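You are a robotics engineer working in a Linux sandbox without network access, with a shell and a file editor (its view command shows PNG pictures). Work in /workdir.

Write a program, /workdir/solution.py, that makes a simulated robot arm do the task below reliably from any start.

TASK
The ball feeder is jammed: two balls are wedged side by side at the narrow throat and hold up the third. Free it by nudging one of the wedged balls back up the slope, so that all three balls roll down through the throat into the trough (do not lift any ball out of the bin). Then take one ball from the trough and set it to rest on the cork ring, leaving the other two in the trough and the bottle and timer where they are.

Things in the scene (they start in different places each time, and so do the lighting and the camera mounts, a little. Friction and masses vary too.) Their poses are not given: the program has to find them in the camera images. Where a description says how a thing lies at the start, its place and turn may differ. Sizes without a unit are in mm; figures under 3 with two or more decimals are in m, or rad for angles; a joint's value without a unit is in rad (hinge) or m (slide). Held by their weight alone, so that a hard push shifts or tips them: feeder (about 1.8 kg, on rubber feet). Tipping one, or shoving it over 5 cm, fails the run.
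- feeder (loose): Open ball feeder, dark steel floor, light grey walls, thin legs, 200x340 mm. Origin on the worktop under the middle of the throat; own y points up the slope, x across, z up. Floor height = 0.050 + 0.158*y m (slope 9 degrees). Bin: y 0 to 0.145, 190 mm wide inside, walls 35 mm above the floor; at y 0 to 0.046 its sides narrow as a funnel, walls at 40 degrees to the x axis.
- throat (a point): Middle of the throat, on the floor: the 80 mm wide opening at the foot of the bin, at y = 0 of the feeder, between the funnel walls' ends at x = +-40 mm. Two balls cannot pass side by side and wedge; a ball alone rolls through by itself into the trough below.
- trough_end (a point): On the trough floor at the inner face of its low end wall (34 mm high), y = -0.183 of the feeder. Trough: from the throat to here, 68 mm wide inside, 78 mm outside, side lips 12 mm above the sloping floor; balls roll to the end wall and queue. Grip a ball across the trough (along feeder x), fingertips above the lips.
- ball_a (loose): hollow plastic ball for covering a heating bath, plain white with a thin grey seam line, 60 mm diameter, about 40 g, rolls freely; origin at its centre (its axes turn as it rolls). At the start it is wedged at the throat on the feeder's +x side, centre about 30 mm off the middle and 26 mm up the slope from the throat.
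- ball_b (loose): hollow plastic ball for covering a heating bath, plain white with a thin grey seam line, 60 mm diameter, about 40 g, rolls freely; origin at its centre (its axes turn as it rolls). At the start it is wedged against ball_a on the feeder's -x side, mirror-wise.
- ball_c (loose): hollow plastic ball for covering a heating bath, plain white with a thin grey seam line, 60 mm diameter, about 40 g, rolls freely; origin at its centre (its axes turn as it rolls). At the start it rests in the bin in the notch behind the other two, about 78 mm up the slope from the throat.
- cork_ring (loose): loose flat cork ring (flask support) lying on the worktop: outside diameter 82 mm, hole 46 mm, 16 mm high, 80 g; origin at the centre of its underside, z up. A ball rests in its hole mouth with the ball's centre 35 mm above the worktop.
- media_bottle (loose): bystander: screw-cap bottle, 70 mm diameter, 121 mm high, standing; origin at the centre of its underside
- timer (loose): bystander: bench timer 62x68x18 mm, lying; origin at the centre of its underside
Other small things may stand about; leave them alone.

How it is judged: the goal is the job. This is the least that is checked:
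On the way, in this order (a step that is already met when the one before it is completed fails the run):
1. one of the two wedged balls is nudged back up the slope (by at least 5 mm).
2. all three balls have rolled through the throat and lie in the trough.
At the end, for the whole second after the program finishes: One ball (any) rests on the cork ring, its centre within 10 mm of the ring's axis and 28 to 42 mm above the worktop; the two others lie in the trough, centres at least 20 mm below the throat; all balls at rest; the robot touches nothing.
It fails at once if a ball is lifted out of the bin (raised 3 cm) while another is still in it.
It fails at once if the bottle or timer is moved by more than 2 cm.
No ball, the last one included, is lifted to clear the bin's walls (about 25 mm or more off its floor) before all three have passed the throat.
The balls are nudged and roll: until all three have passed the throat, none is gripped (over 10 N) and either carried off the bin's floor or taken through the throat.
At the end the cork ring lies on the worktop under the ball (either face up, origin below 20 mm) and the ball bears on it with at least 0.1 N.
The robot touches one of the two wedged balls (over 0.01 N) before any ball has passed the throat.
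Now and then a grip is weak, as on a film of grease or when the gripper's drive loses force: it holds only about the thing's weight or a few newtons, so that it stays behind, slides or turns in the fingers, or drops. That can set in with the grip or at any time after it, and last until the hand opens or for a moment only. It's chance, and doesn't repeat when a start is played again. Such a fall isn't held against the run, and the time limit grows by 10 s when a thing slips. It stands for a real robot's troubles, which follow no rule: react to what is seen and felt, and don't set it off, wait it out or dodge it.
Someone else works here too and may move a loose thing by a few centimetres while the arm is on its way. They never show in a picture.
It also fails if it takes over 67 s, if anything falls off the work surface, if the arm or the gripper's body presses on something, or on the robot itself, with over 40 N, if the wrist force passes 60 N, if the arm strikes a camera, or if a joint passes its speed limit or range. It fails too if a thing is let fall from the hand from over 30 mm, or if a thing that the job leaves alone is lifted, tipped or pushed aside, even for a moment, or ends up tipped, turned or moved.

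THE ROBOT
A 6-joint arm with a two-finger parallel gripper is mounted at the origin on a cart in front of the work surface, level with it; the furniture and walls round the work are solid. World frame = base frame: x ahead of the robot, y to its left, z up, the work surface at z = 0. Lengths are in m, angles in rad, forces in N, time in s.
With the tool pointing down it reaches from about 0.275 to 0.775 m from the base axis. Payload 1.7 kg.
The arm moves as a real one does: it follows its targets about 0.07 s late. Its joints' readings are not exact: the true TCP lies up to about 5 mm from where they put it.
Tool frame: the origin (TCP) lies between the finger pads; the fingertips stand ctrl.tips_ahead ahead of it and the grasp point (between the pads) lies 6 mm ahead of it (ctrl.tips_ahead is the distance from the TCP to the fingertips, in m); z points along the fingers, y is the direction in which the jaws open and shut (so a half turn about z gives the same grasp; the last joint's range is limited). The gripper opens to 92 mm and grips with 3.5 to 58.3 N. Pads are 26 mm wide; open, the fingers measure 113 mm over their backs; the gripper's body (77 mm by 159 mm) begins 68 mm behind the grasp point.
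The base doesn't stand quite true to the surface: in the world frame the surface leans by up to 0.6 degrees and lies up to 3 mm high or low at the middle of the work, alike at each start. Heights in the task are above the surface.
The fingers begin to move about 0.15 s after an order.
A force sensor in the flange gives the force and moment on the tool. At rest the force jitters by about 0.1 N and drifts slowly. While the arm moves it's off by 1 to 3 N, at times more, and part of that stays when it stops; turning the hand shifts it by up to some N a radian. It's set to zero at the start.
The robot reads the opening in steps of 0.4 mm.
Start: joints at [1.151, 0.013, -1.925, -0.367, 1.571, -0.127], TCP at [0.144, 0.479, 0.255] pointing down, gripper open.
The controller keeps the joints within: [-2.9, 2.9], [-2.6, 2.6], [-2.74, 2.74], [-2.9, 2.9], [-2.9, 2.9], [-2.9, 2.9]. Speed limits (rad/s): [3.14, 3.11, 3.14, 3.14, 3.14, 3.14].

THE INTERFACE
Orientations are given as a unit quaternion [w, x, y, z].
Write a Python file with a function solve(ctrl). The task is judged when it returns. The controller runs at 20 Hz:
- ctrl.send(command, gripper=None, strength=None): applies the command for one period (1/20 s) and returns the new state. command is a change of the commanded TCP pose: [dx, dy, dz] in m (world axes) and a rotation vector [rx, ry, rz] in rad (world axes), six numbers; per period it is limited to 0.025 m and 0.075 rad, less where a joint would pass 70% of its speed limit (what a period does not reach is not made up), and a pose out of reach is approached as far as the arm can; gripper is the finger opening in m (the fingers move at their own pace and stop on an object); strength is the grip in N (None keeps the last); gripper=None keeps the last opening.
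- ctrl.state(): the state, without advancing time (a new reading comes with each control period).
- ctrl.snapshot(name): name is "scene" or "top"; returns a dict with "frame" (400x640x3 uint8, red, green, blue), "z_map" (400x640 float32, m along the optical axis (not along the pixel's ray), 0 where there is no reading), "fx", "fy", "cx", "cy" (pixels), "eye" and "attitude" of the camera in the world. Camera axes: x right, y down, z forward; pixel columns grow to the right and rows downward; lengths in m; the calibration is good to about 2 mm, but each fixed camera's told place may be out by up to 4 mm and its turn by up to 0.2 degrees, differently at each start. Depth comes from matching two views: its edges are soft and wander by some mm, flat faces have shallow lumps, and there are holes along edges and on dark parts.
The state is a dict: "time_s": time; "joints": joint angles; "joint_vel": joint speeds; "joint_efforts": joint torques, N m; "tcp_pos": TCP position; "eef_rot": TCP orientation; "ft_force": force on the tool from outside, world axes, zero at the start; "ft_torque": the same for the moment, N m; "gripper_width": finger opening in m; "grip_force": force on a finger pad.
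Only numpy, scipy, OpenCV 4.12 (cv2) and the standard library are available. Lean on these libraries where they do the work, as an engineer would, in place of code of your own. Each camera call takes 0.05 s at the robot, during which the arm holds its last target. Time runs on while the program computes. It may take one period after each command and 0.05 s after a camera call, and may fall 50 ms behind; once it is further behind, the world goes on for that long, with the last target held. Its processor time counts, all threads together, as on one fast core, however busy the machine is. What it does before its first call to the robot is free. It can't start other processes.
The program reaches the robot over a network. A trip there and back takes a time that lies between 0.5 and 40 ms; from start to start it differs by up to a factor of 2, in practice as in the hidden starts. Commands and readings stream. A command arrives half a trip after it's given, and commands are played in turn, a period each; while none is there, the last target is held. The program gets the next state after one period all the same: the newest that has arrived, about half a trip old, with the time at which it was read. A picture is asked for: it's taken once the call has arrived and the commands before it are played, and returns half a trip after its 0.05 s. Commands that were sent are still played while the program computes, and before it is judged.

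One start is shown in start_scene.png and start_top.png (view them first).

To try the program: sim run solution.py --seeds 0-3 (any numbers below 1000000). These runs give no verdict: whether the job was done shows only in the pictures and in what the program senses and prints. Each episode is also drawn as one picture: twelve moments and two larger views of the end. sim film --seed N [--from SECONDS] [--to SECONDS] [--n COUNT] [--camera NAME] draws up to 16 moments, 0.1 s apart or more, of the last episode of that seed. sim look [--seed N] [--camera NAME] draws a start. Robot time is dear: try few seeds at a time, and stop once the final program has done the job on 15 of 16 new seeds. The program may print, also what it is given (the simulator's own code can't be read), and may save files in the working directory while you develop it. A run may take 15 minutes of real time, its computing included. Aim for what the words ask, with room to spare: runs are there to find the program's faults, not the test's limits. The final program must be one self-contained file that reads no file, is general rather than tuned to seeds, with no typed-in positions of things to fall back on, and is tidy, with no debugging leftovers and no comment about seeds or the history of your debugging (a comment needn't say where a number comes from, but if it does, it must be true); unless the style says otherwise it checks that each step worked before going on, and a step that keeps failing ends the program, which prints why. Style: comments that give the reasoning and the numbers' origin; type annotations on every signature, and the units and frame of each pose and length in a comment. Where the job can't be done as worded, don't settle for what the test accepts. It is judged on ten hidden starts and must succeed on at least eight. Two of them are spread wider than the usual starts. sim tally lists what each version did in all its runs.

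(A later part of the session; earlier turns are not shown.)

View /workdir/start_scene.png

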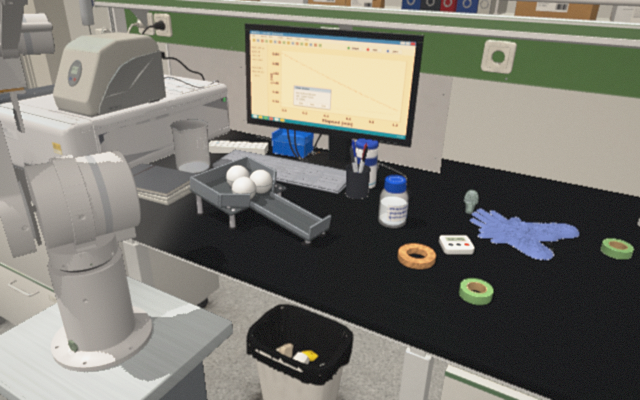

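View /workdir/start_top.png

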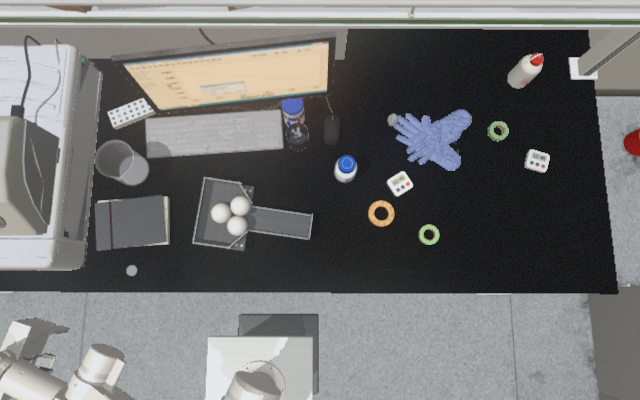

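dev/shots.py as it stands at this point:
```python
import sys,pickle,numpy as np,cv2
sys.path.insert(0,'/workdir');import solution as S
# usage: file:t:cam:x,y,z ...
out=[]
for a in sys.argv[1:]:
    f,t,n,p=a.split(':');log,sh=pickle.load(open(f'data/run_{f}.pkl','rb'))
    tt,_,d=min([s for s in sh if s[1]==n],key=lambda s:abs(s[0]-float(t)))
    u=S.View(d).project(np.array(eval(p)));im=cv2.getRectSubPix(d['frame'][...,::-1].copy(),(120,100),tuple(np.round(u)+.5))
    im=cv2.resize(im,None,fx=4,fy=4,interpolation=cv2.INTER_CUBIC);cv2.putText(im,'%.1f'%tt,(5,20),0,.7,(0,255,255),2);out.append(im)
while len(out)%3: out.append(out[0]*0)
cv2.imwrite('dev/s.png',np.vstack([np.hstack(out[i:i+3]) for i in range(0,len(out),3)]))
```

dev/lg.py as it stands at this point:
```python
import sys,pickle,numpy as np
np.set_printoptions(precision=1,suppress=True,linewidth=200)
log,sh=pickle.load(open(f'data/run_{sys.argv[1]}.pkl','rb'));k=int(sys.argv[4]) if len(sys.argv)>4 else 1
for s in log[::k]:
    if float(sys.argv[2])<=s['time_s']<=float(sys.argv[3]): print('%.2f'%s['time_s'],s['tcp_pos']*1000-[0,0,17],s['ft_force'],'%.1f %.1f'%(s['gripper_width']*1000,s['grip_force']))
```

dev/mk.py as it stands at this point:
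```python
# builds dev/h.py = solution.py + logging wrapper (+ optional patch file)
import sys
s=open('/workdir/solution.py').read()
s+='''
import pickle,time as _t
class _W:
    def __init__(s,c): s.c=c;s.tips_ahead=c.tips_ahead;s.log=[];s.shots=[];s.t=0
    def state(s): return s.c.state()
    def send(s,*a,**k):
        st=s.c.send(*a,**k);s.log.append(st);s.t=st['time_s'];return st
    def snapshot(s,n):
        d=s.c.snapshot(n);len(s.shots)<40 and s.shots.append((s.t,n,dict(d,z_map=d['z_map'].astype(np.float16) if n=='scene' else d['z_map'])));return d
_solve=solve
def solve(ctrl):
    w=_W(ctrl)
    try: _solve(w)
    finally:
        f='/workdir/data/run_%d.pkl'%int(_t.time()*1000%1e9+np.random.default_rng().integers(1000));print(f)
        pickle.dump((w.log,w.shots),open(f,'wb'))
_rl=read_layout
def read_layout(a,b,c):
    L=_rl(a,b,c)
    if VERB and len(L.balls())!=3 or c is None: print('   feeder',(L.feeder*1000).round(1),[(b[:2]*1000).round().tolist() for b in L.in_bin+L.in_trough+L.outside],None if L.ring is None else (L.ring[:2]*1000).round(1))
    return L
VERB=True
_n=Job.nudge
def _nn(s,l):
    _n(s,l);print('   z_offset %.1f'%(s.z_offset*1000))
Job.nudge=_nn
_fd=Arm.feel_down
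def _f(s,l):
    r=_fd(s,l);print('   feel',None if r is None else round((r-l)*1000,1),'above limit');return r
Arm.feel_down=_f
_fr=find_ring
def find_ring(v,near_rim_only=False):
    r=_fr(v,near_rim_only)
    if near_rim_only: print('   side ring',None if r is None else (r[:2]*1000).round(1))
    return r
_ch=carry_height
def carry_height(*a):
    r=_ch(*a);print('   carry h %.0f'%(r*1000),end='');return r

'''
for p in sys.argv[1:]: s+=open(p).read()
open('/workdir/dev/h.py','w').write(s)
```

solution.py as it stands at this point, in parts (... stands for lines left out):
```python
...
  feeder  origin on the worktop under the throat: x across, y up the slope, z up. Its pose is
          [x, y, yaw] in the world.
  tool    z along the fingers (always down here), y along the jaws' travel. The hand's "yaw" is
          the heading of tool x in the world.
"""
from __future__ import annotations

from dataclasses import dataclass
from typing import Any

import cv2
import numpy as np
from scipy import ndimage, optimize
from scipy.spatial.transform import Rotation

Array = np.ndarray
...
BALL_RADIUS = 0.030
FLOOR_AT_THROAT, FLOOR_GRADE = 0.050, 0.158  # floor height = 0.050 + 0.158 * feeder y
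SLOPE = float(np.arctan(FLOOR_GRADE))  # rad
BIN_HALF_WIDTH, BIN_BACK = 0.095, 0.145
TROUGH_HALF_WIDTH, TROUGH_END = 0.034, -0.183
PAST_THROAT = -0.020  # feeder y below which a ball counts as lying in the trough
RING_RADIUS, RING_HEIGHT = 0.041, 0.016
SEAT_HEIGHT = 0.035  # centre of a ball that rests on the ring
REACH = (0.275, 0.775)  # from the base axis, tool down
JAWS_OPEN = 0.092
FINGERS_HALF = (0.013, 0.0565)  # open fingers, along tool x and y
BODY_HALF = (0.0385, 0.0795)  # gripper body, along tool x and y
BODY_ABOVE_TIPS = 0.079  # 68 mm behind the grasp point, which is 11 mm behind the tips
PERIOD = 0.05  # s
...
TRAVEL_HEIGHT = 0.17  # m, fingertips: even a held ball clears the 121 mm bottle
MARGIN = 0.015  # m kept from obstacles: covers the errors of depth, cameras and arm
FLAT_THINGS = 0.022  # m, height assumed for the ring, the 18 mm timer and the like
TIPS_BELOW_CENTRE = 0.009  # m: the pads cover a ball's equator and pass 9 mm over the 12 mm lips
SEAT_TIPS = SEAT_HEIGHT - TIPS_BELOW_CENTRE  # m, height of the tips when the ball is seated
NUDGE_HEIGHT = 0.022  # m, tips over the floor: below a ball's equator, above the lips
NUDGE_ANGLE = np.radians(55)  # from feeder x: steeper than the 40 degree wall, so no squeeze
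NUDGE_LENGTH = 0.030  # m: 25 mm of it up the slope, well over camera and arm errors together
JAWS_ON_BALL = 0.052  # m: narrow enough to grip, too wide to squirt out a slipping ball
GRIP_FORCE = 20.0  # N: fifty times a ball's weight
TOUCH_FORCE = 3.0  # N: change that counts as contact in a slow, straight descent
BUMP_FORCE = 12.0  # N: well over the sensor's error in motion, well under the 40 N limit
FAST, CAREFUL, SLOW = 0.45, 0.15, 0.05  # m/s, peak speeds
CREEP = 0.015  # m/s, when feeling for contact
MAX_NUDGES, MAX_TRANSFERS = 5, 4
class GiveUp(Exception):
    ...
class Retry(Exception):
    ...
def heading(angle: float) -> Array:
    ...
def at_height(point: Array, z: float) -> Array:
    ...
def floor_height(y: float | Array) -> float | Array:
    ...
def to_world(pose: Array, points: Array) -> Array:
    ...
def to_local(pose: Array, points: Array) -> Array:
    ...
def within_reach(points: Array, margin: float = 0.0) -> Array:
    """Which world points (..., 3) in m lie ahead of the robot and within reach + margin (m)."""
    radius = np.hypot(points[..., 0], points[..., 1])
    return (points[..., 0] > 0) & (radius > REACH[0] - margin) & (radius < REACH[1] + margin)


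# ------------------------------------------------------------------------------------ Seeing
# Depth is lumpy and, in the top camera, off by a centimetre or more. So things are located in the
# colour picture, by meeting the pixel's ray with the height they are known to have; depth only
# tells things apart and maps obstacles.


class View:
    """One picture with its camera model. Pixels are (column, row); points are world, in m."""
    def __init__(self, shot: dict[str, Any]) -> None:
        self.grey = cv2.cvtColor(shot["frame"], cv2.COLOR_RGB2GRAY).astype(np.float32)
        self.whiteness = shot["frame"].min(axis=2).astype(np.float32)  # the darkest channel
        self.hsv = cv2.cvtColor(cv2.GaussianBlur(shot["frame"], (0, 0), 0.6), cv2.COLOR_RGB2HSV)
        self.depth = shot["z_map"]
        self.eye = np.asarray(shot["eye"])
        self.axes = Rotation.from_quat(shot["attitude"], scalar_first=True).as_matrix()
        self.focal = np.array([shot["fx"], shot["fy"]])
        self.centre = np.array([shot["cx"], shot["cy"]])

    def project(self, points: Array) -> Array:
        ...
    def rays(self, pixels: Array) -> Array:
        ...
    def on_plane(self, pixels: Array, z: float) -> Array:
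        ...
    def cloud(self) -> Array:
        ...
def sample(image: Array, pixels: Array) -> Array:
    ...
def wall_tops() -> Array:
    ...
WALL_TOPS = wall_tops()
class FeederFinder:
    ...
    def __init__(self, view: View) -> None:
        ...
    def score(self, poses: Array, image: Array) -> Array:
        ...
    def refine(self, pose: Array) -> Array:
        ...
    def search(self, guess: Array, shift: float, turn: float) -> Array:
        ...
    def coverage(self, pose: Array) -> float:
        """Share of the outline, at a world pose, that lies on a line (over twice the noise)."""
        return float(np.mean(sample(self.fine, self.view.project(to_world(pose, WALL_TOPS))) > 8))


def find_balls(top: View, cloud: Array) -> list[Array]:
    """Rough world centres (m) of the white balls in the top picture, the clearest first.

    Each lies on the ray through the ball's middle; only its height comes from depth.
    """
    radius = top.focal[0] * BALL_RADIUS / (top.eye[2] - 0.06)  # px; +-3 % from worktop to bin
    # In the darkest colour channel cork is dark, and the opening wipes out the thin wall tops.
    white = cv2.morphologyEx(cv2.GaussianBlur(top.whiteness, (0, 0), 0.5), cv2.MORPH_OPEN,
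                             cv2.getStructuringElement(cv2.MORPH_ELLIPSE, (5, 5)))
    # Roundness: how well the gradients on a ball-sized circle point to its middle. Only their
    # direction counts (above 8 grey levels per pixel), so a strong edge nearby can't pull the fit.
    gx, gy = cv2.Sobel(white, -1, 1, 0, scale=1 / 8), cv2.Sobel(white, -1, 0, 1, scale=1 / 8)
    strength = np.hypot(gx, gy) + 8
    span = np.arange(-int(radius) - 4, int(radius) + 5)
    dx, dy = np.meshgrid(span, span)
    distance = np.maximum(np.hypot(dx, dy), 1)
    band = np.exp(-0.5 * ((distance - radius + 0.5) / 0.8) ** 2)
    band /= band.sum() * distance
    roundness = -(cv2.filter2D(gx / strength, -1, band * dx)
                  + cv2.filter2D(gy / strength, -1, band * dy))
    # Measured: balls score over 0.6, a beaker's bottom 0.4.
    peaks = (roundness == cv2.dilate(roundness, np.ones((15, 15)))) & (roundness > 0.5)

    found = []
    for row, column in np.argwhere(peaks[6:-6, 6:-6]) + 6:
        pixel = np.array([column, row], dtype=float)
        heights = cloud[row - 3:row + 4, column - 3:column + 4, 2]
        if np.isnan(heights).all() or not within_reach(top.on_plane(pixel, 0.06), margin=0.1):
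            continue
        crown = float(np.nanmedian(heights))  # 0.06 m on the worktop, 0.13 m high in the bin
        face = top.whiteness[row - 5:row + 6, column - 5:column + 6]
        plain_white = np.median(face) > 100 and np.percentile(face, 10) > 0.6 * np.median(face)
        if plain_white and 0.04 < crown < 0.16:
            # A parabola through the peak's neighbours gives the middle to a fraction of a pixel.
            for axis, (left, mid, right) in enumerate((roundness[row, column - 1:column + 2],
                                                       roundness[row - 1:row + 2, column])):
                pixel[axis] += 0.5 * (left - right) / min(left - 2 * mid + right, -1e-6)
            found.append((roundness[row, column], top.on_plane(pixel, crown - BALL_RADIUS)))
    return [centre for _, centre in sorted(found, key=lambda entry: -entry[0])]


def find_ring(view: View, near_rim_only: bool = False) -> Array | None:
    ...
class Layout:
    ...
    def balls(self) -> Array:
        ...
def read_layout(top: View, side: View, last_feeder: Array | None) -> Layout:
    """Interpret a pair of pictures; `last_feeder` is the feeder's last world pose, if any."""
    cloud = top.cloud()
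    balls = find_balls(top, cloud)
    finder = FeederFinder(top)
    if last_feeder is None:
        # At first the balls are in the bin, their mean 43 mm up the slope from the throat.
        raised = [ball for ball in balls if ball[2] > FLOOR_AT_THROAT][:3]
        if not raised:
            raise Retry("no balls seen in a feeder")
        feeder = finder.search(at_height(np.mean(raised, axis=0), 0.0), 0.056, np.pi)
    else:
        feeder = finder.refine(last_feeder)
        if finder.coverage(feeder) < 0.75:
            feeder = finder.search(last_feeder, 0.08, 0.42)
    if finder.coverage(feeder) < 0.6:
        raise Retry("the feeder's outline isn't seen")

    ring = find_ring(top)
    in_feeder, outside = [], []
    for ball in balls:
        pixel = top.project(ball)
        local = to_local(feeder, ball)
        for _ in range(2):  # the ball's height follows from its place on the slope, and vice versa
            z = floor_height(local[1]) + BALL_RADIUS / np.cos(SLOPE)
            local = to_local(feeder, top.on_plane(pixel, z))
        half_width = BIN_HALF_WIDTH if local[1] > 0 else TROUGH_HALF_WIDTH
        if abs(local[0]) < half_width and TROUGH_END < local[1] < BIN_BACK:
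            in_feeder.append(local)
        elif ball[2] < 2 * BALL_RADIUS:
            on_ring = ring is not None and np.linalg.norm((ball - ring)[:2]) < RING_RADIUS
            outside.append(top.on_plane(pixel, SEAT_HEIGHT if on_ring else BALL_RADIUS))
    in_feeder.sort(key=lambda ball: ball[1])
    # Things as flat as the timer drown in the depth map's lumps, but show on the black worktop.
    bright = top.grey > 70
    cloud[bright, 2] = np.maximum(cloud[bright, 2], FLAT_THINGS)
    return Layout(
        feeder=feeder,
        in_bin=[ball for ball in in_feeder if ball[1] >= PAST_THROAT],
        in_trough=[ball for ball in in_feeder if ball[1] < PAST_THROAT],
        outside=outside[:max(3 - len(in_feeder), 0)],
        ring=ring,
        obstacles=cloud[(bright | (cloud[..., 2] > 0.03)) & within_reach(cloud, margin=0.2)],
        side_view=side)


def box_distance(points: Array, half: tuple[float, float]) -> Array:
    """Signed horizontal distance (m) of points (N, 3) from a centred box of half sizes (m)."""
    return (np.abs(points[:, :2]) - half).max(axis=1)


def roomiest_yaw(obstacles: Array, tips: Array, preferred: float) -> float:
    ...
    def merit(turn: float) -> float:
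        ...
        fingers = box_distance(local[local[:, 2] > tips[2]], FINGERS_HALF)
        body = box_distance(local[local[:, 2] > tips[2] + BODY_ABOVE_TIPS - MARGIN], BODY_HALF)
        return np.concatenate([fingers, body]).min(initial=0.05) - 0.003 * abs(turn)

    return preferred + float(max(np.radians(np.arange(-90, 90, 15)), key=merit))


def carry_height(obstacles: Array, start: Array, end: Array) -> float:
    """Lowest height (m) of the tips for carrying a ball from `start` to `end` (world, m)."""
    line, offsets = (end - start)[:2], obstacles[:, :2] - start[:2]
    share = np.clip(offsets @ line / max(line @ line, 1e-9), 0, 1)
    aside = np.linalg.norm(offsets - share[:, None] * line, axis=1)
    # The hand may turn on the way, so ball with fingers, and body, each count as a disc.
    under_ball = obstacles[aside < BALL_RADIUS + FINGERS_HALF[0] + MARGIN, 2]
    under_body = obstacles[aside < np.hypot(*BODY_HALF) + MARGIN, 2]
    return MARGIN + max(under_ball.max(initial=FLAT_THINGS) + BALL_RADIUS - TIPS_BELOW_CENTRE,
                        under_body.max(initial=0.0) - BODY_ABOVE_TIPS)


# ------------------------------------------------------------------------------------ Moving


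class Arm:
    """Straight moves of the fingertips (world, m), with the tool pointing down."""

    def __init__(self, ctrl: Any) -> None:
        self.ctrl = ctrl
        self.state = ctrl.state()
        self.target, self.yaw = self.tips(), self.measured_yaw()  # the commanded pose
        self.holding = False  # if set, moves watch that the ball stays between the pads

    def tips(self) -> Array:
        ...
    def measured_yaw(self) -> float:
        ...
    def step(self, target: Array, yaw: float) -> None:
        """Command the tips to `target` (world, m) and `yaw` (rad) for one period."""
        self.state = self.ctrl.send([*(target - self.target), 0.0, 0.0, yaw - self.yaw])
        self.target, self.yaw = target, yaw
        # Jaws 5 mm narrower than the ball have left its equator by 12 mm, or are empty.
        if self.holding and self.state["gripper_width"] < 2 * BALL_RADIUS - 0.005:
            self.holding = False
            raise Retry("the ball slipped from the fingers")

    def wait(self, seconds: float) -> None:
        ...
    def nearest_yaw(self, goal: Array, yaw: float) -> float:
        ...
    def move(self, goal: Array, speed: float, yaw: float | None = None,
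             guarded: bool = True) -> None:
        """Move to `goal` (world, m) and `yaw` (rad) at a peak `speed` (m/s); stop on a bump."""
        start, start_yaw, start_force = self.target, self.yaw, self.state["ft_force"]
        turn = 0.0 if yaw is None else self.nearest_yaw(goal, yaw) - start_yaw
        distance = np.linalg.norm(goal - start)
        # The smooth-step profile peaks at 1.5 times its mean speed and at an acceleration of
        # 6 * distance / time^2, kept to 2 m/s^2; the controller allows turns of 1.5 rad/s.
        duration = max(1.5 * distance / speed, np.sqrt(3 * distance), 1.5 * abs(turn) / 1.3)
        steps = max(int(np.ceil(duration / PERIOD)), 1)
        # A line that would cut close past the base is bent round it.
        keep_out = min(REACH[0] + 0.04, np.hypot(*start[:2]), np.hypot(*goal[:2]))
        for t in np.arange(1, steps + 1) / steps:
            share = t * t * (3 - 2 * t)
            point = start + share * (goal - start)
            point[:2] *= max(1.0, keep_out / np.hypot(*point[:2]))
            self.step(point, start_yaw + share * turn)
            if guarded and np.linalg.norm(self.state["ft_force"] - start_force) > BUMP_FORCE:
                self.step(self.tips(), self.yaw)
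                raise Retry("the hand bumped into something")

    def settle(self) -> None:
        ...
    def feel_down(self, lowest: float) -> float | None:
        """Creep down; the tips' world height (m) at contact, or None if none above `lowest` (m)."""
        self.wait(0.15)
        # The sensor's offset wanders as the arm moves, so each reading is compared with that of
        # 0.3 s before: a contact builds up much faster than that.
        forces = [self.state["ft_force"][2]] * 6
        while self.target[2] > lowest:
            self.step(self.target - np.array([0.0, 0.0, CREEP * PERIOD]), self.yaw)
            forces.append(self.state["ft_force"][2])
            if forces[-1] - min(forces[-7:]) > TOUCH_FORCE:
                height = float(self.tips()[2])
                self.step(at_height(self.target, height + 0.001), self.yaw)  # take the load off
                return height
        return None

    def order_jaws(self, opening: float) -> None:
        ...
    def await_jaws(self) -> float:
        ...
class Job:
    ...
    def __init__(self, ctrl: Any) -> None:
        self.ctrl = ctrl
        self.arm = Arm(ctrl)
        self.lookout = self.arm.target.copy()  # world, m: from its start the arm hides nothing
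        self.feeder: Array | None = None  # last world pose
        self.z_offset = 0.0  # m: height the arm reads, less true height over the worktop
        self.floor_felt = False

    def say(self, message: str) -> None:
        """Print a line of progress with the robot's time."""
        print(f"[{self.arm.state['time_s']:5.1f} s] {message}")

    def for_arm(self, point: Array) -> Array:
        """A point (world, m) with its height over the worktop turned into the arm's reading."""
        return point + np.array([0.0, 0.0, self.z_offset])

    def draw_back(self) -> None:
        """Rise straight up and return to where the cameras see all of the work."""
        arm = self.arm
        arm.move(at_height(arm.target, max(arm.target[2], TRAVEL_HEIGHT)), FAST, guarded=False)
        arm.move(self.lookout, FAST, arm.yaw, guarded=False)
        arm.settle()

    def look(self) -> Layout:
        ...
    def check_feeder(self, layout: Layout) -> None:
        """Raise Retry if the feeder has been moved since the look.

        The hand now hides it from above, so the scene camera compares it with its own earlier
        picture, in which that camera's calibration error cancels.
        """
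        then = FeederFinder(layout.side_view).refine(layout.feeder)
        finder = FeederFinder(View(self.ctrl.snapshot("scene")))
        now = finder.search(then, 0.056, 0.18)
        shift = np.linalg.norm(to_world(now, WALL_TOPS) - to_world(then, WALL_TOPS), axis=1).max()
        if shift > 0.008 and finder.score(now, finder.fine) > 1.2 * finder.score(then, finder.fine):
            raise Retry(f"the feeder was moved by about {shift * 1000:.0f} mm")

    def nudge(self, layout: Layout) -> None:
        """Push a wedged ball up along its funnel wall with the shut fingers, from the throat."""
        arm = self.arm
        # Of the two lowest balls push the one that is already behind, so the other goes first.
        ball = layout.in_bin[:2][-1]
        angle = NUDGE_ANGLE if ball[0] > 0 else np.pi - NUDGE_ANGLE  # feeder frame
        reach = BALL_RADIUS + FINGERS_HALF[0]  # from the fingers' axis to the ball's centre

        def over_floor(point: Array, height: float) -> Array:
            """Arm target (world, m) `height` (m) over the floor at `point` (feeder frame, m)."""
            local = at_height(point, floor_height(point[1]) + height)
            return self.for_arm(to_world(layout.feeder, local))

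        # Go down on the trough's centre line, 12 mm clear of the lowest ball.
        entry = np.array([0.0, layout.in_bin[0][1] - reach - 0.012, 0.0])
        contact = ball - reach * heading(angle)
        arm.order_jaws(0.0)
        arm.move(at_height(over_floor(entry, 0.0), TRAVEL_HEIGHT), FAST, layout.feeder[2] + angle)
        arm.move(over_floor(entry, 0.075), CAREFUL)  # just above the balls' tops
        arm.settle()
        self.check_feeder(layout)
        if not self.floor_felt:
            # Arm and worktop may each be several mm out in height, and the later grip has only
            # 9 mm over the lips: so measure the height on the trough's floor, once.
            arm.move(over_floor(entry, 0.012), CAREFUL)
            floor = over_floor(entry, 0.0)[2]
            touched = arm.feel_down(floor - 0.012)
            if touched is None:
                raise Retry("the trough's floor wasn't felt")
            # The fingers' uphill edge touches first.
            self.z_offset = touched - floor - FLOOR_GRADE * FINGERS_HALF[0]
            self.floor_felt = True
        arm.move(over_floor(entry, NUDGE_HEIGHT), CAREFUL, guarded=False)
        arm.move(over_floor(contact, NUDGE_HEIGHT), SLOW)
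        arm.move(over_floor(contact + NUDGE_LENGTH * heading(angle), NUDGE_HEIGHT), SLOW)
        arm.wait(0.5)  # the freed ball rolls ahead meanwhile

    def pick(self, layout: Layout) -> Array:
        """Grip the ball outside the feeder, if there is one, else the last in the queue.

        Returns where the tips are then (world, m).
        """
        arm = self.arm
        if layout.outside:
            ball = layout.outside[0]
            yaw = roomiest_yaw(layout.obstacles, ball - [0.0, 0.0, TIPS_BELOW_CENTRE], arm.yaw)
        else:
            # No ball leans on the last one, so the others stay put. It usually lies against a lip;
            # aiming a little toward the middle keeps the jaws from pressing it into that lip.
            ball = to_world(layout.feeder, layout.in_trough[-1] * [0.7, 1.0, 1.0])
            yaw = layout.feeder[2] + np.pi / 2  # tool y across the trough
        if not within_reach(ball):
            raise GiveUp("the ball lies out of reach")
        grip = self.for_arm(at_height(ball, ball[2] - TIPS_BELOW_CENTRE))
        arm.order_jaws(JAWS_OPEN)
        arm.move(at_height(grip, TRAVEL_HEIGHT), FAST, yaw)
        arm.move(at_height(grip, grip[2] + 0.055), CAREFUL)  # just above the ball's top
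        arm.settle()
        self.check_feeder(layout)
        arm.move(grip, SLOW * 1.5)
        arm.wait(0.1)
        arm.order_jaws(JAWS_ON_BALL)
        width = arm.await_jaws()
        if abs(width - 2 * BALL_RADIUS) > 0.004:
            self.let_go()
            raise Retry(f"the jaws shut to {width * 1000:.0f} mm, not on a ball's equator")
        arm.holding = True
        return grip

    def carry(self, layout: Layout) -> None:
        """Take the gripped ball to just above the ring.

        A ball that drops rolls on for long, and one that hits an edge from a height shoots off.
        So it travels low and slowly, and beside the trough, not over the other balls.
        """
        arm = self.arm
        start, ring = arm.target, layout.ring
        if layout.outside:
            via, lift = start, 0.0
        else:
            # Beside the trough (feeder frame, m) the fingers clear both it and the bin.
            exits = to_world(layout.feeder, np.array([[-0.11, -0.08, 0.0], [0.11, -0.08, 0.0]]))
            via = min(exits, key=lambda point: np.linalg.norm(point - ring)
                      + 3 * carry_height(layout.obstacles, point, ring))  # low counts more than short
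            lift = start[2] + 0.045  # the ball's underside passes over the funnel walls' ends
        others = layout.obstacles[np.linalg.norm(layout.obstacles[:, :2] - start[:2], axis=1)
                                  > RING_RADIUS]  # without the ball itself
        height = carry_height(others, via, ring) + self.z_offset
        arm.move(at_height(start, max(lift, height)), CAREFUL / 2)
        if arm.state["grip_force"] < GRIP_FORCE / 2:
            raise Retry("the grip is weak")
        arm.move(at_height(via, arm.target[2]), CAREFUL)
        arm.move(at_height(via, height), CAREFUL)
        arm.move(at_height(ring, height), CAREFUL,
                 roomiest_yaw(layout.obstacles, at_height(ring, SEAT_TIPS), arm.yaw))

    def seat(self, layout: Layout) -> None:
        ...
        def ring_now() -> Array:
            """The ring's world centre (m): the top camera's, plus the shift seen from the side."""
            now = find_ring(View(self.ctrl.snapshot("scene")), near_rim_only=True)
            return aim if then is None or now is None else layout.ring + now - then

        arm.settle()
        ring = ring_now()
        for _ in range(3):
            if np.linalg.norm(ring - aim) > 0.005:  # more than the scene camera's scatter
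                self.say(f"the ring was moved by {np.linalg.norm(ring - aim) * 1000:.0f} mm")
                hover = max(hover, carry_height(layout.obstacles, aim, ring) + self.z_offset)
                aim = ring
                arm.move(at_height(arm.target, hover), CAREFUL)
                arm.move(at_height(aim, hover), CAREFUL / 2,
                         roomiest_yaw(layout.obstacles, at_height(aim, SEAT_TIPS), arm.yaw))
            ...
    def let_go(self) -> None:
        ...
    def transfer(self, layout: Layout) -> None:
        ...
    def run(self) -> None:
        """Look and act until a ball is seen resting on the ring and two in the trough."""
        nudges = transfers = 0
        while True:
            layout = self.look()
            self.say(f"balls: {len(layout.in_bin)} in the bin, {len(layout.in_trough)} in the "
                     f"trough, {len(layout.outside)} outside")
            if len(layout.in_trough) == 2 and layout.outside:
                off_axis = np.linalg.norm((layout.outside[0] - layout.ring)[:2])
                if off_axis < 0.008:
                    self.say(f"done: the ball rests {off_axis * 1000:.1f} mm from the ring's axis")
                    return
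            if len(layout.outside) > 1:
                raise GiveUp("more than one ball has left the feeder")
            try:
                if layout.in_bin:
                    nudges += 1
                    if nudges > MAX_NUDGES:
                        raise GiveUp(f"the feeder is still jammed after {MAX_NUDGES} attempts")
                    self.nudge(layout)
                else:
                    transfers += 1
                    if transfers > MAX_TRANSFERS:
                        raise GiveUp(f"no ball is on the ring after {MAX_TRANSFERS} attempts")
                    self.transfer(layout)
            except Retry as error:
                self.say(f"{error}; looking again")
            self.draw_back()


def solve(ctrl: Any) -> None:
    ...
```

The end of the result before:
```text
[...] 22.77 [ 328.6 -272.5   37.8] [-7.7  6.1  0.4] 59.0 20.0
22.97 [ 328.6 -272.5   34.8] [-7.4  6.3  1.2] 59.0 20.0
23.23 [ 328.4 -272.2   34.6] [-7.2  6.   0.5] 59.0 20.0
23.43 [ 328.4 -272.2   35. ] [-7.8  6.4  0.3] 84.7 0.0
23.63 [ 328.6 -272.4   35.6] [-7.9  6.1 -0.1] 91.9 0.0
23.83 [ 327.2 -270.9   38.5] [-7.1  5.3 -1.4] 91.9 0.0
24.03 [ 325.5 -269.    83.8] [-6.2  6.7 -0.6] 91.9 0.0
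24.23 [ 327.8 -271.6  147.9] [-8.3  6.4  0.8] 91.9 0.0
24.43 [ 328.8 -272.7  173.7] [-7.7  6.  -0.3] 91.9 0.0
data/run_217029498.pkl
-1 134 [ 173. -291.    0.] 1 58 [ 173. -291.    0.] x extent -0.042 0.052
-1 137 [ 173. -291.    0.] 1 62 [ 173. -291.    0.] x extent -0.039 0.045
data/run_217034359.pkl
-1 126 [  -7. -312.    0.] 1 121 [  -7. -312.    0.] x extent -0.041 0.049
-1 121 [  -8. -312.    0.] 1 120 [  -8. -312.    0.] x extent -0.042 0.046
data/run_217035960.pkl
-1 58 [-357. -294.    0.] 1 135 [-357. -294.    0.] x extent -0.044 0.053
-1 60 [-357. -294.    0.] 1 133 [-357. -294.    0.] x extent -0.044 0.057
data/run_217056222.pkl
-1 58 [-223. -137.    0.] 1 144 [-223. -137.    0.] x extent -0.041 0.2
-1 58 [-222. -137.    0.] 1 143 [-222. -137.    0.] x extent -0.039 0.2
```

```bash
cd /workdir; python3 - <<'E'
s=open('solution.py').read()
def between(a,b,new):
    global s
    i=s.index(a);j=s.index(b,i);s=s[:i]+new+s[j:]
def rep(a,b,n=1):
    global s
    assert s.count(a)==n,(a,s.count(a))
    s=s.replace(a,b)
between('def box_distance','def carry_height','''def hand_gap(obstacles: Array, tips: Array, yaw: float) -> float:
    """Horizontal gap (m, up to an ample 50 mm; negative on overlap) round the open hand.

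    The hand has its tips at `tips` (world, m) and the world `yaw` (rad).
    """
    distance = np.linalg.norm(obstacles[:, :2] - tips[:2], axis=1)
    near = obstacles[(distance > RING_RADIUS) & (distance < 0.15)]  # not the target itself
    local = to_local(np.array([tips[0], tips[1], yaw]), near)
    gaps = [(np.abs(local[local[:, 2] > bottom, :2]) - half).max(axis=1).min(initial=0.05)
            for half, bottom in ((FINGERS_HALF, tips[2]),
                                 (BODY_HALF, tips[2] + BODY_ABOVE_TIPS - MARGIN))]
    return float(min(gaps))


''')
rep('''# ------------------------------------------------------------------------------------ Moving
''','''def plan_carry(layout: Layout, start: Array) -> tuple[list[Array], float]:
    """Waypoints (world, m) from `start` to the ring, and the tips' height (m) along them.

    A dropped ball rolls on for long, and one that hits an edge from a height shoots off. So the
    ball travels low, and beside the trough rather than over the other balls.
    """
    if layout.outside:
        routes = [[start, layout.ring]]
    else:
        routes = []
        for side in (-0.11, 0.11):  # feeder x (m) at which the hand clears trough and bin
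            beside, beyond = to_world(layout.feeder, np.array([[side, -0.08, 0], [side, -0.26, 0]]))
            routes += [[beside, layout.ring], [beside, beyond, layout.ring]]
    is_ball = np.linalg.norm(layout.obstacles[:, :2] - start[:2], axis=1) < BALL_RADIUS + MARGIN
    obstacles = layout.obstacles[~is_ball]

    def height(route: list[Array]) -> float:
        """Height (m) of the tips that clears every leg."""
        return max(carry_height(obstacles, a, b) for a, b in pairwise(route))

    def cost(route: list[Array]) -> float:
        """Length (m), with a centimetre of height counting as five, and 1 m if out of reach."""
        length = sum(np.linalg.norm((b - a)[:2]) for a, b in pairwise(route))
        return length + 5 * height(route) + (not within_reach(np.array(route)).all())

    best = min(routes, key=cost)
    return best, height(best)


# ------------------------------------------------------------------------------------ Moving
''')
rep("from dataclasses import dataclass\n","from collections import deque\nfrom dataclasses import dataclass\nfrom itertools import pairwise\n")
between('    def carry(','    def seat(','''    def carry(self, layout: Layout) -> None:
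        """Take the gripped ball to just above the ring, slowly enough that a drop rolls little."""
        arm = self.arm
        route, height = plan_carry(layout, arm.target)
        height += self.z_offset
        # Out of the trough, 45 mm of lift take the ball's underside over the funnel walls' ends.
        lift = height if layout.outside else max(height, arm.target[2] + 0.045)
        arm.move(at_height(arm.target, lift), CAREFUL / 2)
        if arm.state["grip_force"] < GRIP_FORCE / 2:
            raise Retry("the grip is weak")
        arm.move(at_height(route[0], lift), CAREFUL)
        for point in route[:-1]:
            arm.move(at_height(point, height), CAREFUL)
        arm.move(at_height(layout.ring, height), CAREFUL,
                 self.roomiest_yaw(layout, at_height(layout.ring, SEAT_TIPS)))

''')
rep('''    def draw_back(self)''','''    def roomiest_yaw(self, layout: Layout, tips: Array) -> float:
        """World yaw (rad) with most room for the open hand at `tips` (world, m)."""
        arm = self.arm
        yaws = [arm.nearest_yaw(tips, arm.yaw + turn) for turn in np.radians(np.arange(0, 180, 15))]
        # Unturned, the error with which the ball was gripped cancels at the ring, since one camera
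        # gave both places: so a turn must gain 10 mm of room for each radian.
        return max(yaws, key=lambda yaw: hand_gap(layout.obstacles, tips, yaw)
                   - 0.01 * abs(yaw - arm.yaw))

    def draw_back(self)''')
rep("roomiest_yaw(layout.obstacles, ball - [0.0, 0.0, TIPS_BELOW_CENTRE], arm.yaw)","self.roomiest_yaw(layout, at_height(ball, ball[2] - TIPS_BELOW_CENTRE))")
rep("roomiest_yaw(layout.obstacles, at_height(aim, SEAT_TIPS), arm.yaw))","self.roomiest_yaw(layout, at_height(aim, SEAT_TIPS)))")
between("        # Jaws 5 mm narrower","            self.holding = False\n            raise",'''        self.forces.append(self.state["ft_force"])
        # Jaws that get to their ordered opening have nothing between them.
        if self.holding and self.state["gripper_width"] < JAWS_ON_BALL + 0.0015:
''')
rep('''        self.holding = False  # if set''','''        # The force sensor's offset wanders as the arm moves and turns, so a reading is compared
        # with that of 0.3 s before: a contact builds up much faster than that.
        self.forces = deque([self.state["ft_force"]], maxlen=7)  # world, N
        self.holding = False  # if set''')
rep('''start, start_yaw, start_force = self.target, self.yaw, self.state["ft_force"]''','start, start_yaw = self.target, self.yaw')
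rep('''np.linalg.norm(self.state["ft_force"] - start_force) > BUMP_FORCE''','np.linalg.norm(self.forces[-1] - self.forces[0]) > BUMP_FORCE')
between('''        self.wait(0.15)
        # The sensor's offset''','''                height = float''','''        self.wait(0.3)  # forget the braking forces of the move before
        while self.target[2] > lowest:
            self.step(self.target - np.array([0.0, 0.0, CREEP * PERIOD]), self.yaw)
            if self.forces[-1][2] - min(force[2] for force in self.forces) > TOUCH_FORCE:
''')
rep('''        arm.move(over_floor(entry, NUDGE_HEIGHT), CAREFUL, guarded=False)
''','''        arm.move(over_floor(entry, NUDGE_HEIGHT), CAREFUL, guarded=not just_touched)
''') if 0 else None
rep('''            self.floor_felt = True
        arm.move(over_floor(entry, NUDGE_HEIGHT), CAREFUL, guarded=False)
''','''            self.floor_felt = True
            # Unguarded, as the loss of the contact force would look like a bump.
            arm.move(over_floor(entry, NUDGE_HEIGHT), CAREFUL, guarded=False)
            arm.wait(0.2)
        else:
            arm.move(over_floor(entry, NUDGE_HEIGHT), SLOW * 1.5)
''')
rep("        steps = max(int(np.ceil(duration / PERIOD)), 1)","        steps = max(int(np.ceil(duration / PERIOD)), 1)")
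open('solution.py','w').write(s)
m=open('dev/mk.py').read()
i=m.index("_ch=carry_height");j=m.index("'''",i)
m=m[:i]+"""_pc=plan_carry
def plan_carry(*a):
    r=_pc(*a);print('   route',len(r[0]),'h %.0f'%(r[1]*1000));return r
"""+m[j:]
open('dev/mk.py','w').write(m)
E
cat > dev/drop.py <<'E'

# injected fault: the ball leaves the hand part-way along the low carry
_st=Arm.step;_cnt=[0,False]
def _s(s,t,y):
    if s.holding and not _cnt[1] and t[2]<.09 and np.linalg.norm((t-s.target)[:2])>.005:
        _cnt[0]+=1
        if _cnt[0]==6: s.ctrl.c.send([0]*6,gripper=.066) ;print('   injected drop',s.target)
        if _cnt[0]==11: s.order_jaws(JAWS_ON_BALL);_cnt[1]=True
    _st(s,t,y)
Arm.step=_s
E
python3 dev/mk.py dev/drop.py; sim run dev/h.py --seeds 5-7 --film
```

```text
seed 5: ran (50.64 s, 0.24 s of it while the program computed)
  peaks (forces smoothed over 0.04 s; joint_speed as a share of its limit): {'wrist_N': 11.38, 'joint_speed': 0.51}
  printed:
       feeder [ 532.3  -12.4 -132. ] [[33.0, 26.0], [-31.0, 26.0], [1.0, 81.0]] [ 539.3 -349. ]
    [  0.5 s] balls: 3 in the bin, 0 in the trough, 0 outside
       feel 13.7 above limit
       z_offset -0.4
    [ 11.1 s] balls: 2 in the bin, 1 in the trough, 0 outside
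       z_offset -0.4
    [ 21.1 s] balls: 0 in the bin, 3 in the trough, 0 outside
       route 2 h 77
       injected drop [ 0.61015001 -0.16128499  0.07647242]
    [ 29.8 s] the ball slipped from the fingers; looking again
    [ 33.6 s] balls: 0 in the bin, 2 in the trough, 1 outside
       route 2 h 60
       side ring [ 540.2 -348.7]
       side ring [ 540.2 -348.8]
       feel 5.4 above limit
       side ring [ 539.8 -349.2]
    [ 49.2 s] balls: 0 in the bin, 2 in the trough, 1 outside
    [ 49.2 s] done: the ball rests 5.1 mm from the ring's axis
    /workdir/data/run_217312636.pkl
seed 6: ran (47.89 s, 0.21 s of it while the program computed)
  peaks (forces smoothed over 0.04 s; joint_speed as a share of its limit): {'wrist_N': 15.69, 'joint_speed': 0.49}
  printed:
       feeder [522.3  21.9 -72.4] [[-31.0, 26.0], [33.0, 26.0], [1.0, 81.0]] [ 373.5 -232.2]
    [  0.5 s] balls: 3 in the bin, 0 in the trough, 0 outside
       feel 13.8 above limit
       z_offset -0.3
    [ 10.9 s] balls: 2 in the bin, 1 in the trough, 0 outside
       z_offset -0.3
    [ 20.6 s] balls: 0 in the bin, 3 in the trough, 0 outside
       route 2 h 58
       injected drop [ 0.39773555 -0.099256    0.05771905]
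    [ 29.1 s] the ball slipped from the fingers; looking again
    [ 32.5 s] balls: 0 in the bin, 2 in the trough, 1 outside
       route 2 h 58
       side ring [ 374.8 -228.7]
       side ring [ 374.7 -228.2]
       feel 0.8 above limit
       side ring [ 375.6 -228.8]
    [ 46.5 s] balls: 0 in the bin, 2 in the trough, 1 outside
    [ 46.5 s] done: the ball rests 1.9 mm from the ring's axis
    /workdir/data/run_217327014.pkl
seed 7: ran (47.91 s, 0.23 s of it while the program computed)
  peaks (forces smoothed over 0.04 s; joint_speed as a share of its limit): {'wrist_N': 13.93, 'joint_speed': 0.52}
  printed:
       feeder [ 440.5   79.5 -162.1] [[-32.0, 27.0], [32.0, 27.0], [-0.0, 80.0]] [ 631.6 -317.2]
    [  0.5 s] balls: 3 in the bin, 0 in the trough, 0 outside
       feel 14.4 above limit
       z_offset 0.4
    [ 10.2 s] balls: 2 in the bin, 1 in the trough, 0 outside
       z_offset 0.4
    [ 18.9 s] balls: 0 in the bin, 3 in the trough, 0 outside
       route 2 h 62
       injected drop [ 0.55524346 -0.07667     0.06237381]
    [ 27.5 s] the ball slipped from the fingers; looking again
    [ 31.1 s] balls: 0 in the bin, 2 in the trough, 1 outside
       route 2 h 59
       side ring [ 624.1 -319.2]
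       side ring [ 623.3 -319.3]
       feel 8.0 above limit
       side ring [ 624.2 -320.3]
    [ 46.5 s] balls: 0 in the bin, 2 in the trough, 1 outside
    [ 46.5 s] done: the ball rests 3.2 mm from the ring's axis
    /workdir/data/run_217314156.pkl
seed 5 drawn, picture: /workdir/pics/film_19_5.png
seed 6 drawn, picture: /workdir/pics/film_19_6.png
seed 7 drawn, picture: /workdir/pics/film_19_7.png
3 run
```

View /workdir/pics/film_19_7.png

```bash
cd /workdir; python3 dev/shots.py 217312636:33.6:top:.58,-.28,0 217327014:32.5:top:.4,-.16,0 217314156:31:top:.58,-.2,0 217312636:49:top:.54,-.35,0 217312636:49:scene:.54,-.35,0 217314156:42:scene:.62,-.32,0.04; python3 dev/lg.py 217327014 36 43.5 4
cat > dev/o6.py <<'E'
# would check_feeder notice a move? offset the remembered pose against real hover pictures
import sys,pickle,glob,numpy as np
sys.path.insert(0,'/workdir');import solution as S
rng=np.random.default_rng(0)
for f in sorted(glob.glob('data/run*')):
    sh=pickle.load(open(f,'rb'))[1];top,side=S.View(sh[0][2]),S.View(sh[1][2]);L=S.read_layout(top,side,None)
    then0=S.FeederFinder(side).refine(L.feeder)
    for i in range(2,len(sh)-1):
        if sh[i][1]=='scene' and sh[i-1][1]=='scene' and sh[i+1][1]=='top' or i==4 or (sh[i][1]=='scene' and sh[i-1][1]=='scene' and sh[i-2][1]=='top'):
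            F=S.FeederFinder(S.View(sh[i][2]));res=[]
            for k in range(12):
                a=k*np.pi/6;d=rng.uniform(.012,.045) ;then=then0+[d*np.cos(a),d*np.sin(a),rng.uniform(-.1,.1)*(k%2)]
                now=F.search(then,.056,.18);res.append(F.score(now,F.fine)/F.score(then,F.fine))
            now=F.search(then0,.056,.18)
            print(f[-8:],'%.1f'%sh[i][0],'still %.2f'%(F.score(now,F.fine)/F.score(then0,F.fine)),'moved min %.2f'%min(res),'score %.1f'%F.score(then0,F.fine))
E
python3 dev/o6.py
```

View /workdir/dev/s.png

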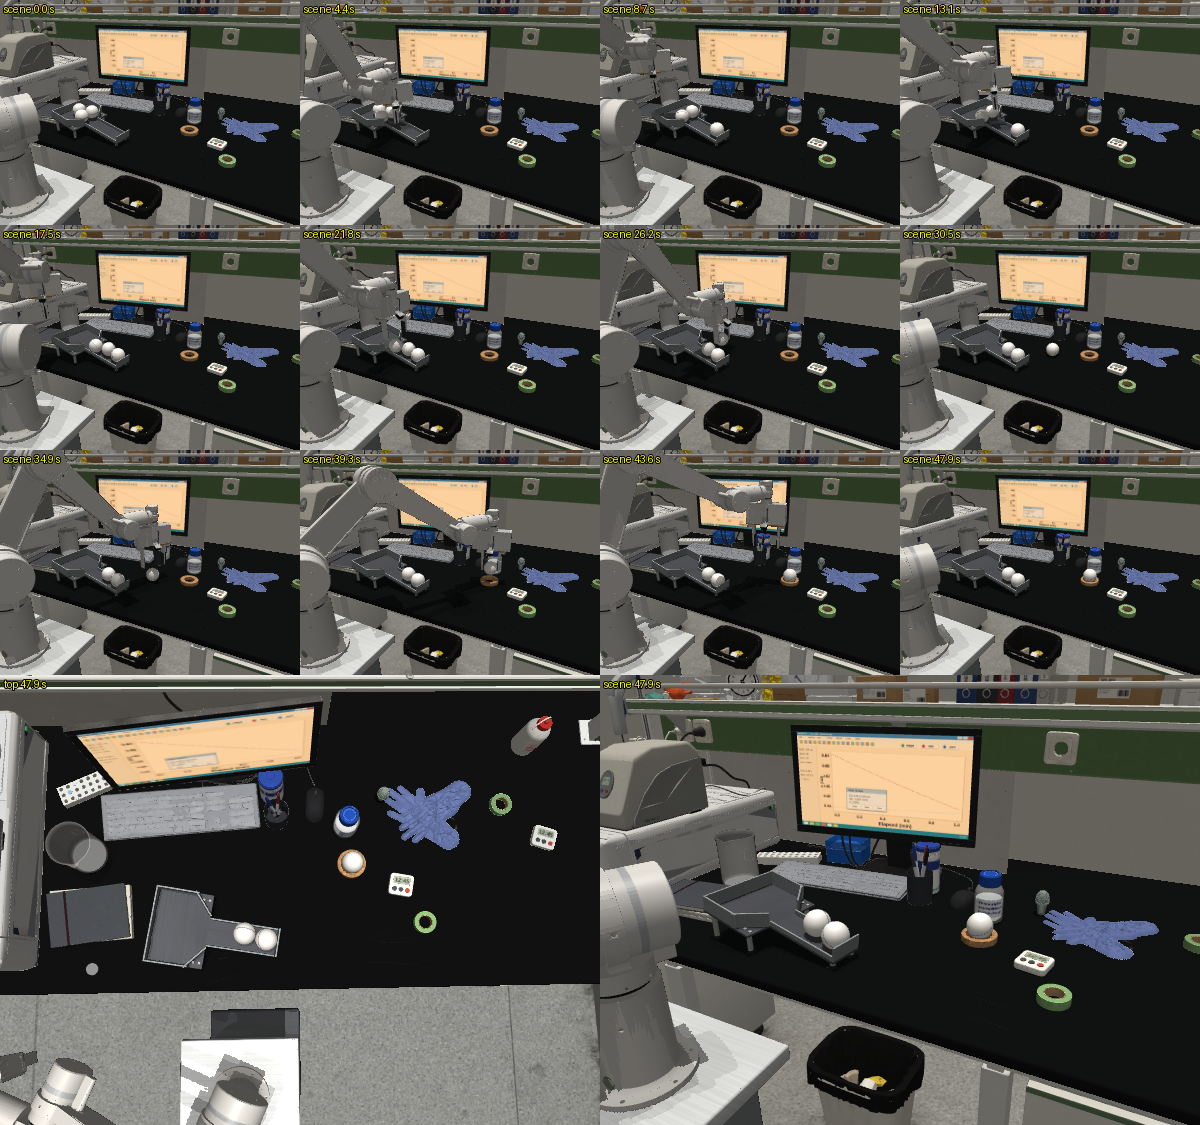

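```text
36.10 [ 393.3 -163.    75.7] [-1.7  0.8  0.7] 91.9 0.0
36.37 [ 393.5 -163.6   76.1] [-1.2  0.2 -0.3] 91.9 0.0
36.57 [ 394.5 -164.2   72.3] [-1.1  0.2  0.1] 91.9 0.0
36.77 [ 393.4 -163.6   57.5] [-1.   0.6  0.4] 91.9 0.0
36.97 [ 393.2 -163.5   42.4] [-1.7  1.  -0.2] 91.9 0.0
37.17 [ 392.9 -163.3   28.7] [-1.5  0.6  1. ] 91.9 0.0
37.37 [ 392.3 -162.9   20.7] [-0.6 -0.2 -0.6] 91.9 0.0
37.57 [ 392.3 -163.    20.1] [-1.1  0.  -0.1] 91.9 0.0
37.77 [ 392.7 -163.2   20.4] [-1.  -0.  -0.2] 65.0 0.0
37.97 [ 392.9 -163.3   20.5] [-1.1  0.1 -0.3] 59.3 20.0
38.17 [ 393.2 -163.5   25.7] [-1.2  0.4 -1.2] 59.3 20.0
38.37 [ 394.1 -164.    41.2] [-2.  -0.5 -0.2] 59.3 20.0
38.57 [ 393.6 -163.8   54.5] [-1.4  0.2 -0.8] 59.3 20.0
38.77 [ 393.8 -163.9   59.4] [-0.9  0.3 -0.7] 59.3 20.0
38.97 [ 392.1 -169.2   59.5] [-1.7  1.7 -0.9] 59.3 20.0
39.17 [ 385.1 -192.6   58.9] [-2.3  1.5  0.3] 59.3 20.0
39.37 [ 377.2 -219.1   58.7] [-1.1  0.4 -0.4] 59.3 20.0
39.57 [ 373.1 -232.9   58.3] [-1.1  0.1 -0.5] 59.3 20.0
39.83 [ 373.  -233.1   58.3] [-1.8  0.2 -0.1] 59.3 20.0
40.02 [ 374.1 -234.    50.9] [-0.4 -0.3  0.3] 59.3 20.0
40.23 [ 371.9 -232.2   41.5] [-1.4  0.3 -0. ] 59.7 5.3
40.42 [ 372.5 -232.7   42.9] [-1.8  0.2 -0.1] 59.7 5.1
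40.62 [ 374.  -233.6   43.8] [-1.   0.7 -0.1] 59.7 5.1
40.83 [ 373.3 -232.6   38.9] [-1.1  0.5 -0.7] 59.7 5.1
41.02 [ 373.2 -232.5   35.6] [-1.1  0.6 -0.9] 59.7 5.1
41.23 [ 373.1 -232.4   32.5] [-0.9 -0.2 -0.2] 59.7 5.1
41.42 [ 373.1 -232.4   29.4] [-1.2 -0.2  0.4] 59.7 5.1
41.62 [ 372.9 -232.3   26.3] [-0.9  0.4 -0.5] 59.7 5.1
41.83 [ 372.8 -232.1   23.2] [-1.3  0.2  0.8] 59.7 5.1
42.02 [ 372.6 -232.    20. ] [-1.4 -0.2  0.8] 59.7 5.1
42.29 [ 372.9 -232.2   19.6] [-0.7 -0.1  1.3] 59.3 20.0
42.49 [ 372.7 -232.1   19.9] [-1.5  0.  -0.3] 84.7 0.0
42.69 [ 373.  -232.3   20.7] [-1.   0.  -0.3] 91.9 0.0
42.89 [ 372.  -231.5   23.9] [-1.8 -0.1 -1.8] 91.9 0.0
43.09 [ 371.  -230.7   69.6] [-1.8 -0.3  0.1] 91.9 0.0
43.29 [ 373.1 -232.4  136.6] [-1.3 -0.7 -0.4] 91.9 0.0
43.49 [ 374.6 -233.7  174.7] [-0.8 -0.5  1.6] 91.9 0.0
9498.pkl 3.4 still 1.02 moved min 1.65 score 13.8
9498.pkl 13.3 still 1.03 moved min 1.86 score 11.0
9498.pkl 22.3 still 1.01 moved min 1.69 score 13.6
4359.pkl 3.4 still 1.00 moved min 1.52 score 19.6
4359.pkl 13.2 still 1.00 moved min 2.14 score 16.6
4359.pkl 23.1 still 1.00 moved min 2.02 score 12.1
5960.pkl 3.4 still 0.87 moved min 1.35 score 7.3
5960.pkl 13.3 still 1.03 moved min 1.67 score 5.0
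5960.pkl 23.1 still 2.41 moved min 1.52 score 2.4
6222.pkl 3.9 still 1.00 moved min 1.91 score 16.6
6222.pkl 14.9 still 1.01 moved min 2.15 score 13.8
6222.pkl 25.1 still 1.00 moved min 2.75 score 13.5
6222.pkl 33.0 still 1.03 moved min 1.34 score 6.2
2636.pkl 3.6 still 1.00 moved min 1.94 score 16.9
2636.pkl 14.2 still 1.00 moved min 1.34 score 14.2
2636.pkl 24.2 still 1.00 moved min 1.52 score 12.5
2636.pkl 37.8 still 1.00 moved min 1.98 score 16.7
2636.pkl 44.0 still 1.00 moved min 2.71 score 17.0
4156.pkl 3.1 still 1.00 moved min 1.86 score 21.0
4156.pkl 12.8 still 1.00 moved min 2.04 score 18.1
4156.pkl 21.6 still 1.00 moved min 3.05 score 15.6
4156.pkl 35.0 still 1.01 moved min 2.50 score 17.1
4156.pkl 41.5 still 1.00 moved min 3.17 score 18.7
7014.pkl 3.5 still 1.00 moved min 2.71 score 18.2
7014.pkl 14.0 still 1.00 moved min 1.53 score 15.1
7014.pkl 23.6 still 1.00 moved min 1.87 score 14.0
7014.pkl 36.2 still 1.01 moved min 1.89 score 10.8
7014.pkl 42.1 still 1.04 moved min 1.22 score 5.9
```

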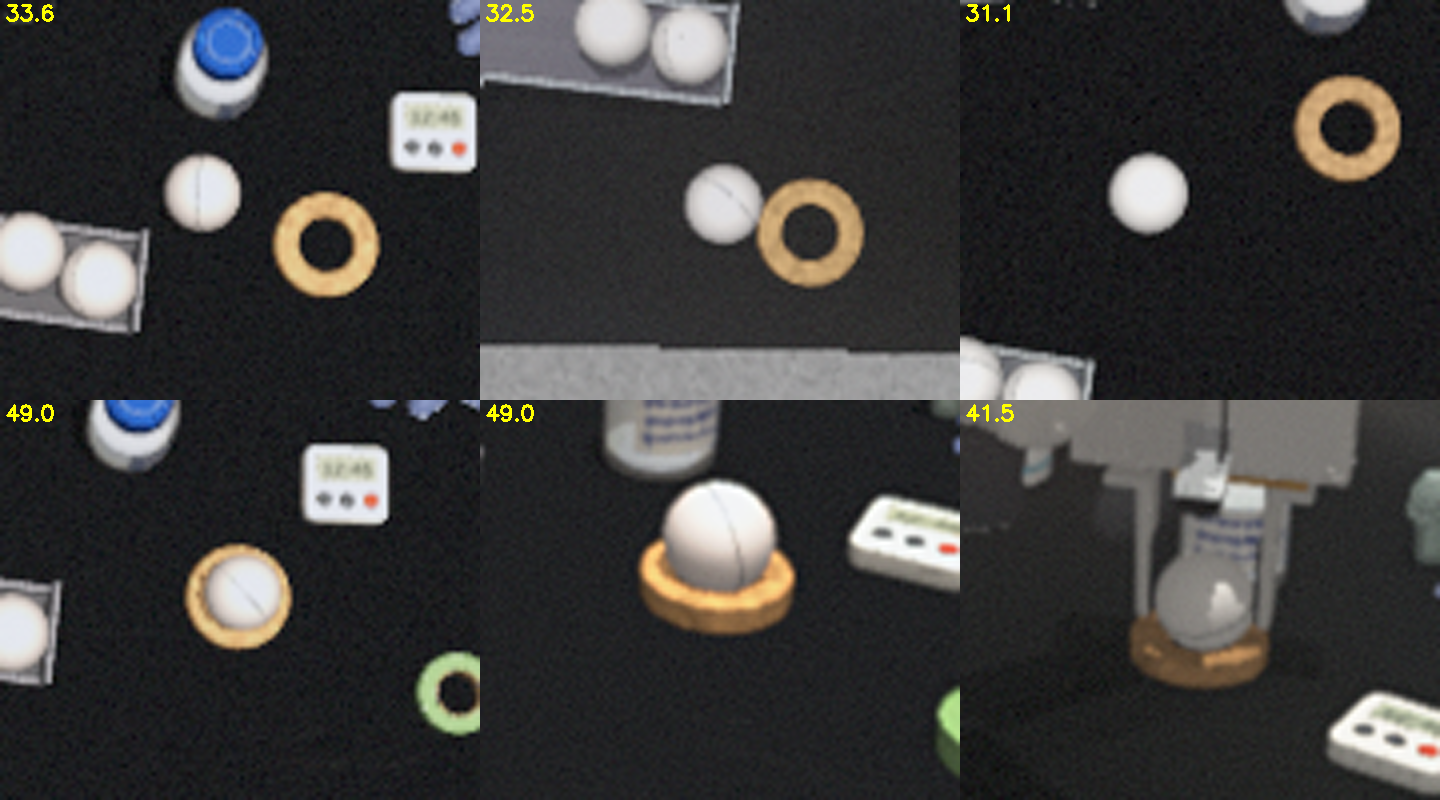

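```bash
cd /workdir; python3 - <<'E'
s=open('solution.py').read()
def rep(a,b,n=1):
    global s
    assert s.count(a)==n,(a,s.count(a))
    s=s.replace(a,b)
rep('''        self.whiteness = shot["frame"].min(axis=2).astype(np.float32)  # the darkest channel
''','''        # The darkest channel less the colourfulness: high for white, low even for brightly lit cork.
        channels = cv2.split(shot["frame"].astype(np.float32))
        self.whiteness = 2 * np.minimum.reduce(channels) - np.maximum.reduce(channels)
''')
rep("    # In the darkest colour channel cork is dark, and the opening wipes out the thin wall tops.","    # The opening wipes out the feeder's thin, bright wall tops.")
rep("that lies on a line (over twice the noise)","that lies on a line of 8 grey levels or more")
rep("and, in the top camera, off by a centimetre or more. So","and in the top camera can be off by a centimetre. So")
rep('''    ring = find_ring(top)
''','''    ring = find_ring(top)
    if ring is None:  # partly hidden from above; the slanting view is less exact but will do
        ring = find_ring(side, near_rim_only=True)
''')
rep('''        then = FeederFinder(layout.side_view)''','''        if self.doubted is not None and np.abs(layout.feeder - self.doubted).max() < 0.004:
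            return  # the top camera has shown the last alarm to be false: this view is too poor
        then = FeederFinder(layout.side_view)''')
rep('''            raise Retry(f"the feeder was moved by''','''            self.doubted = layout.feeder
            raise Retry(f"the feeder seems to have moved by''')
rep('''        self.z_offset = 0.0 ''','''        self.doubted: Array | None = None  # its world pose before it last seemed to have moved
        self.z_offset = 0.0 ''')
rep('''        self.check_feeder(layout)
        arm.move(grip,''','''        if not layout.outside:
            self.check_feeder(layout)
        arm.move(grip,''')
rep('''                if off_axis < 0.008:
                    self.say(f"done: the ball rests {off_axis * 1000:.1f} mm from the ring's axis")''','''                # Within the mouth's 23 mm radius a ball can only rest centred, so the allowance
                # is for the error of measuring.
                if off_axis < 0.014:
                    self.say(f"done: the ball is seen {off_axis * 1000:.1f} mm off the ring's axis")''')
open('solution.py','w').write(s)
E
cat > dev/o7.py <<'E'
import sys,pickle,glob,numpy as np,cv2
src=open('/workdir/solution.py').read().replace("    return [centre for _, centre in sorted(found","    SC.append(sorted([round(float(f[0]),2) for f in found])[::-1])\n    return [centre for _, centre in sorted(found").replace("roundness > 0.5)","roundness > 0.35)")
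import types;S=types.ModuleType('S');sys.modules['S']=S;S.SC=[];exec(src,S.__dict__)
np.set_printoptions(precision=1,suppress=True,linewidth=200)
for f in sorted(glob.glob('data/run*')+glob.glob('old/run*')):
    last=None;S.SC.clear()
    sh=pickle.load(open(f,'rb'))[1]
    for t,n,d in sh:
        if n=='top':
            v=S.View(d);L=S.read_layout(v,v,last);last=L.feeder
    pts=np.array([L.ring+S.heading(a)*.036+[0,0,.016] for a in np.arange(0,6.28,.3)]);uv=v.project(pts).round().astype(int)
    print(f[-8:],'3rd min',min(s[2] for s in S.SC),'4th max',max((s+[0])[3] for s in S.SC),(L.outside[0]-L.ring)[:2]*1000,np.median(v.hsv[uv[:,1],uv[:,0]],0),'table',np.percentile(v.grey[200:260,450:550],50))
E
python3 dev/o7.py
```

```text
9498.pkl 3rd min 0.66 4th max 0.38 [-0.5 -0.2] [ 16. 116. 188.] table 23.0
4359.pkl 3rd min 0.68 4th max 0.38 [-0.1 -0.6] [ 17. 110. 207.] table 28.0
5960.pkl 3rd min 0.58 4th max 0.4 [-0.2 -1.1] [ 17. 118. 210.] table 26.0
6222.pkl 3rd min 0.64 4th max 0.41 [-0.4 -0.4] [ 15. 111. 177.] table 24.0
2636.pkl 3rd min 0.67 4th max 0.4 [ 0.1 -1.6] [ 18. 103. 217.] table 27.0
4156.pkl 3rd min 0.73 4th max 0.38 [-0.1 -1.1] [ 16. 104. 197.] table 25.0
7014.pkl 3rd min 0.69 4th max 0.37 [-0.3 -0.8] [ 17. 107. 190.] table 31.0
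3272.pkl 3rd min 0.66 4th max 0.41 [-0.3 -0.5] [ 16. 112. 167.] table 23.0
8448.pkl 3rd min 0.57 4th max 0.4 [-0.2 -1. ] [ 17. 119. 208.] table 26.0
5072.pkl 3rd min 0.66 4th max 0.38 [-0.4 -0.6] [ 16. 117. 187.] table 23.0
```

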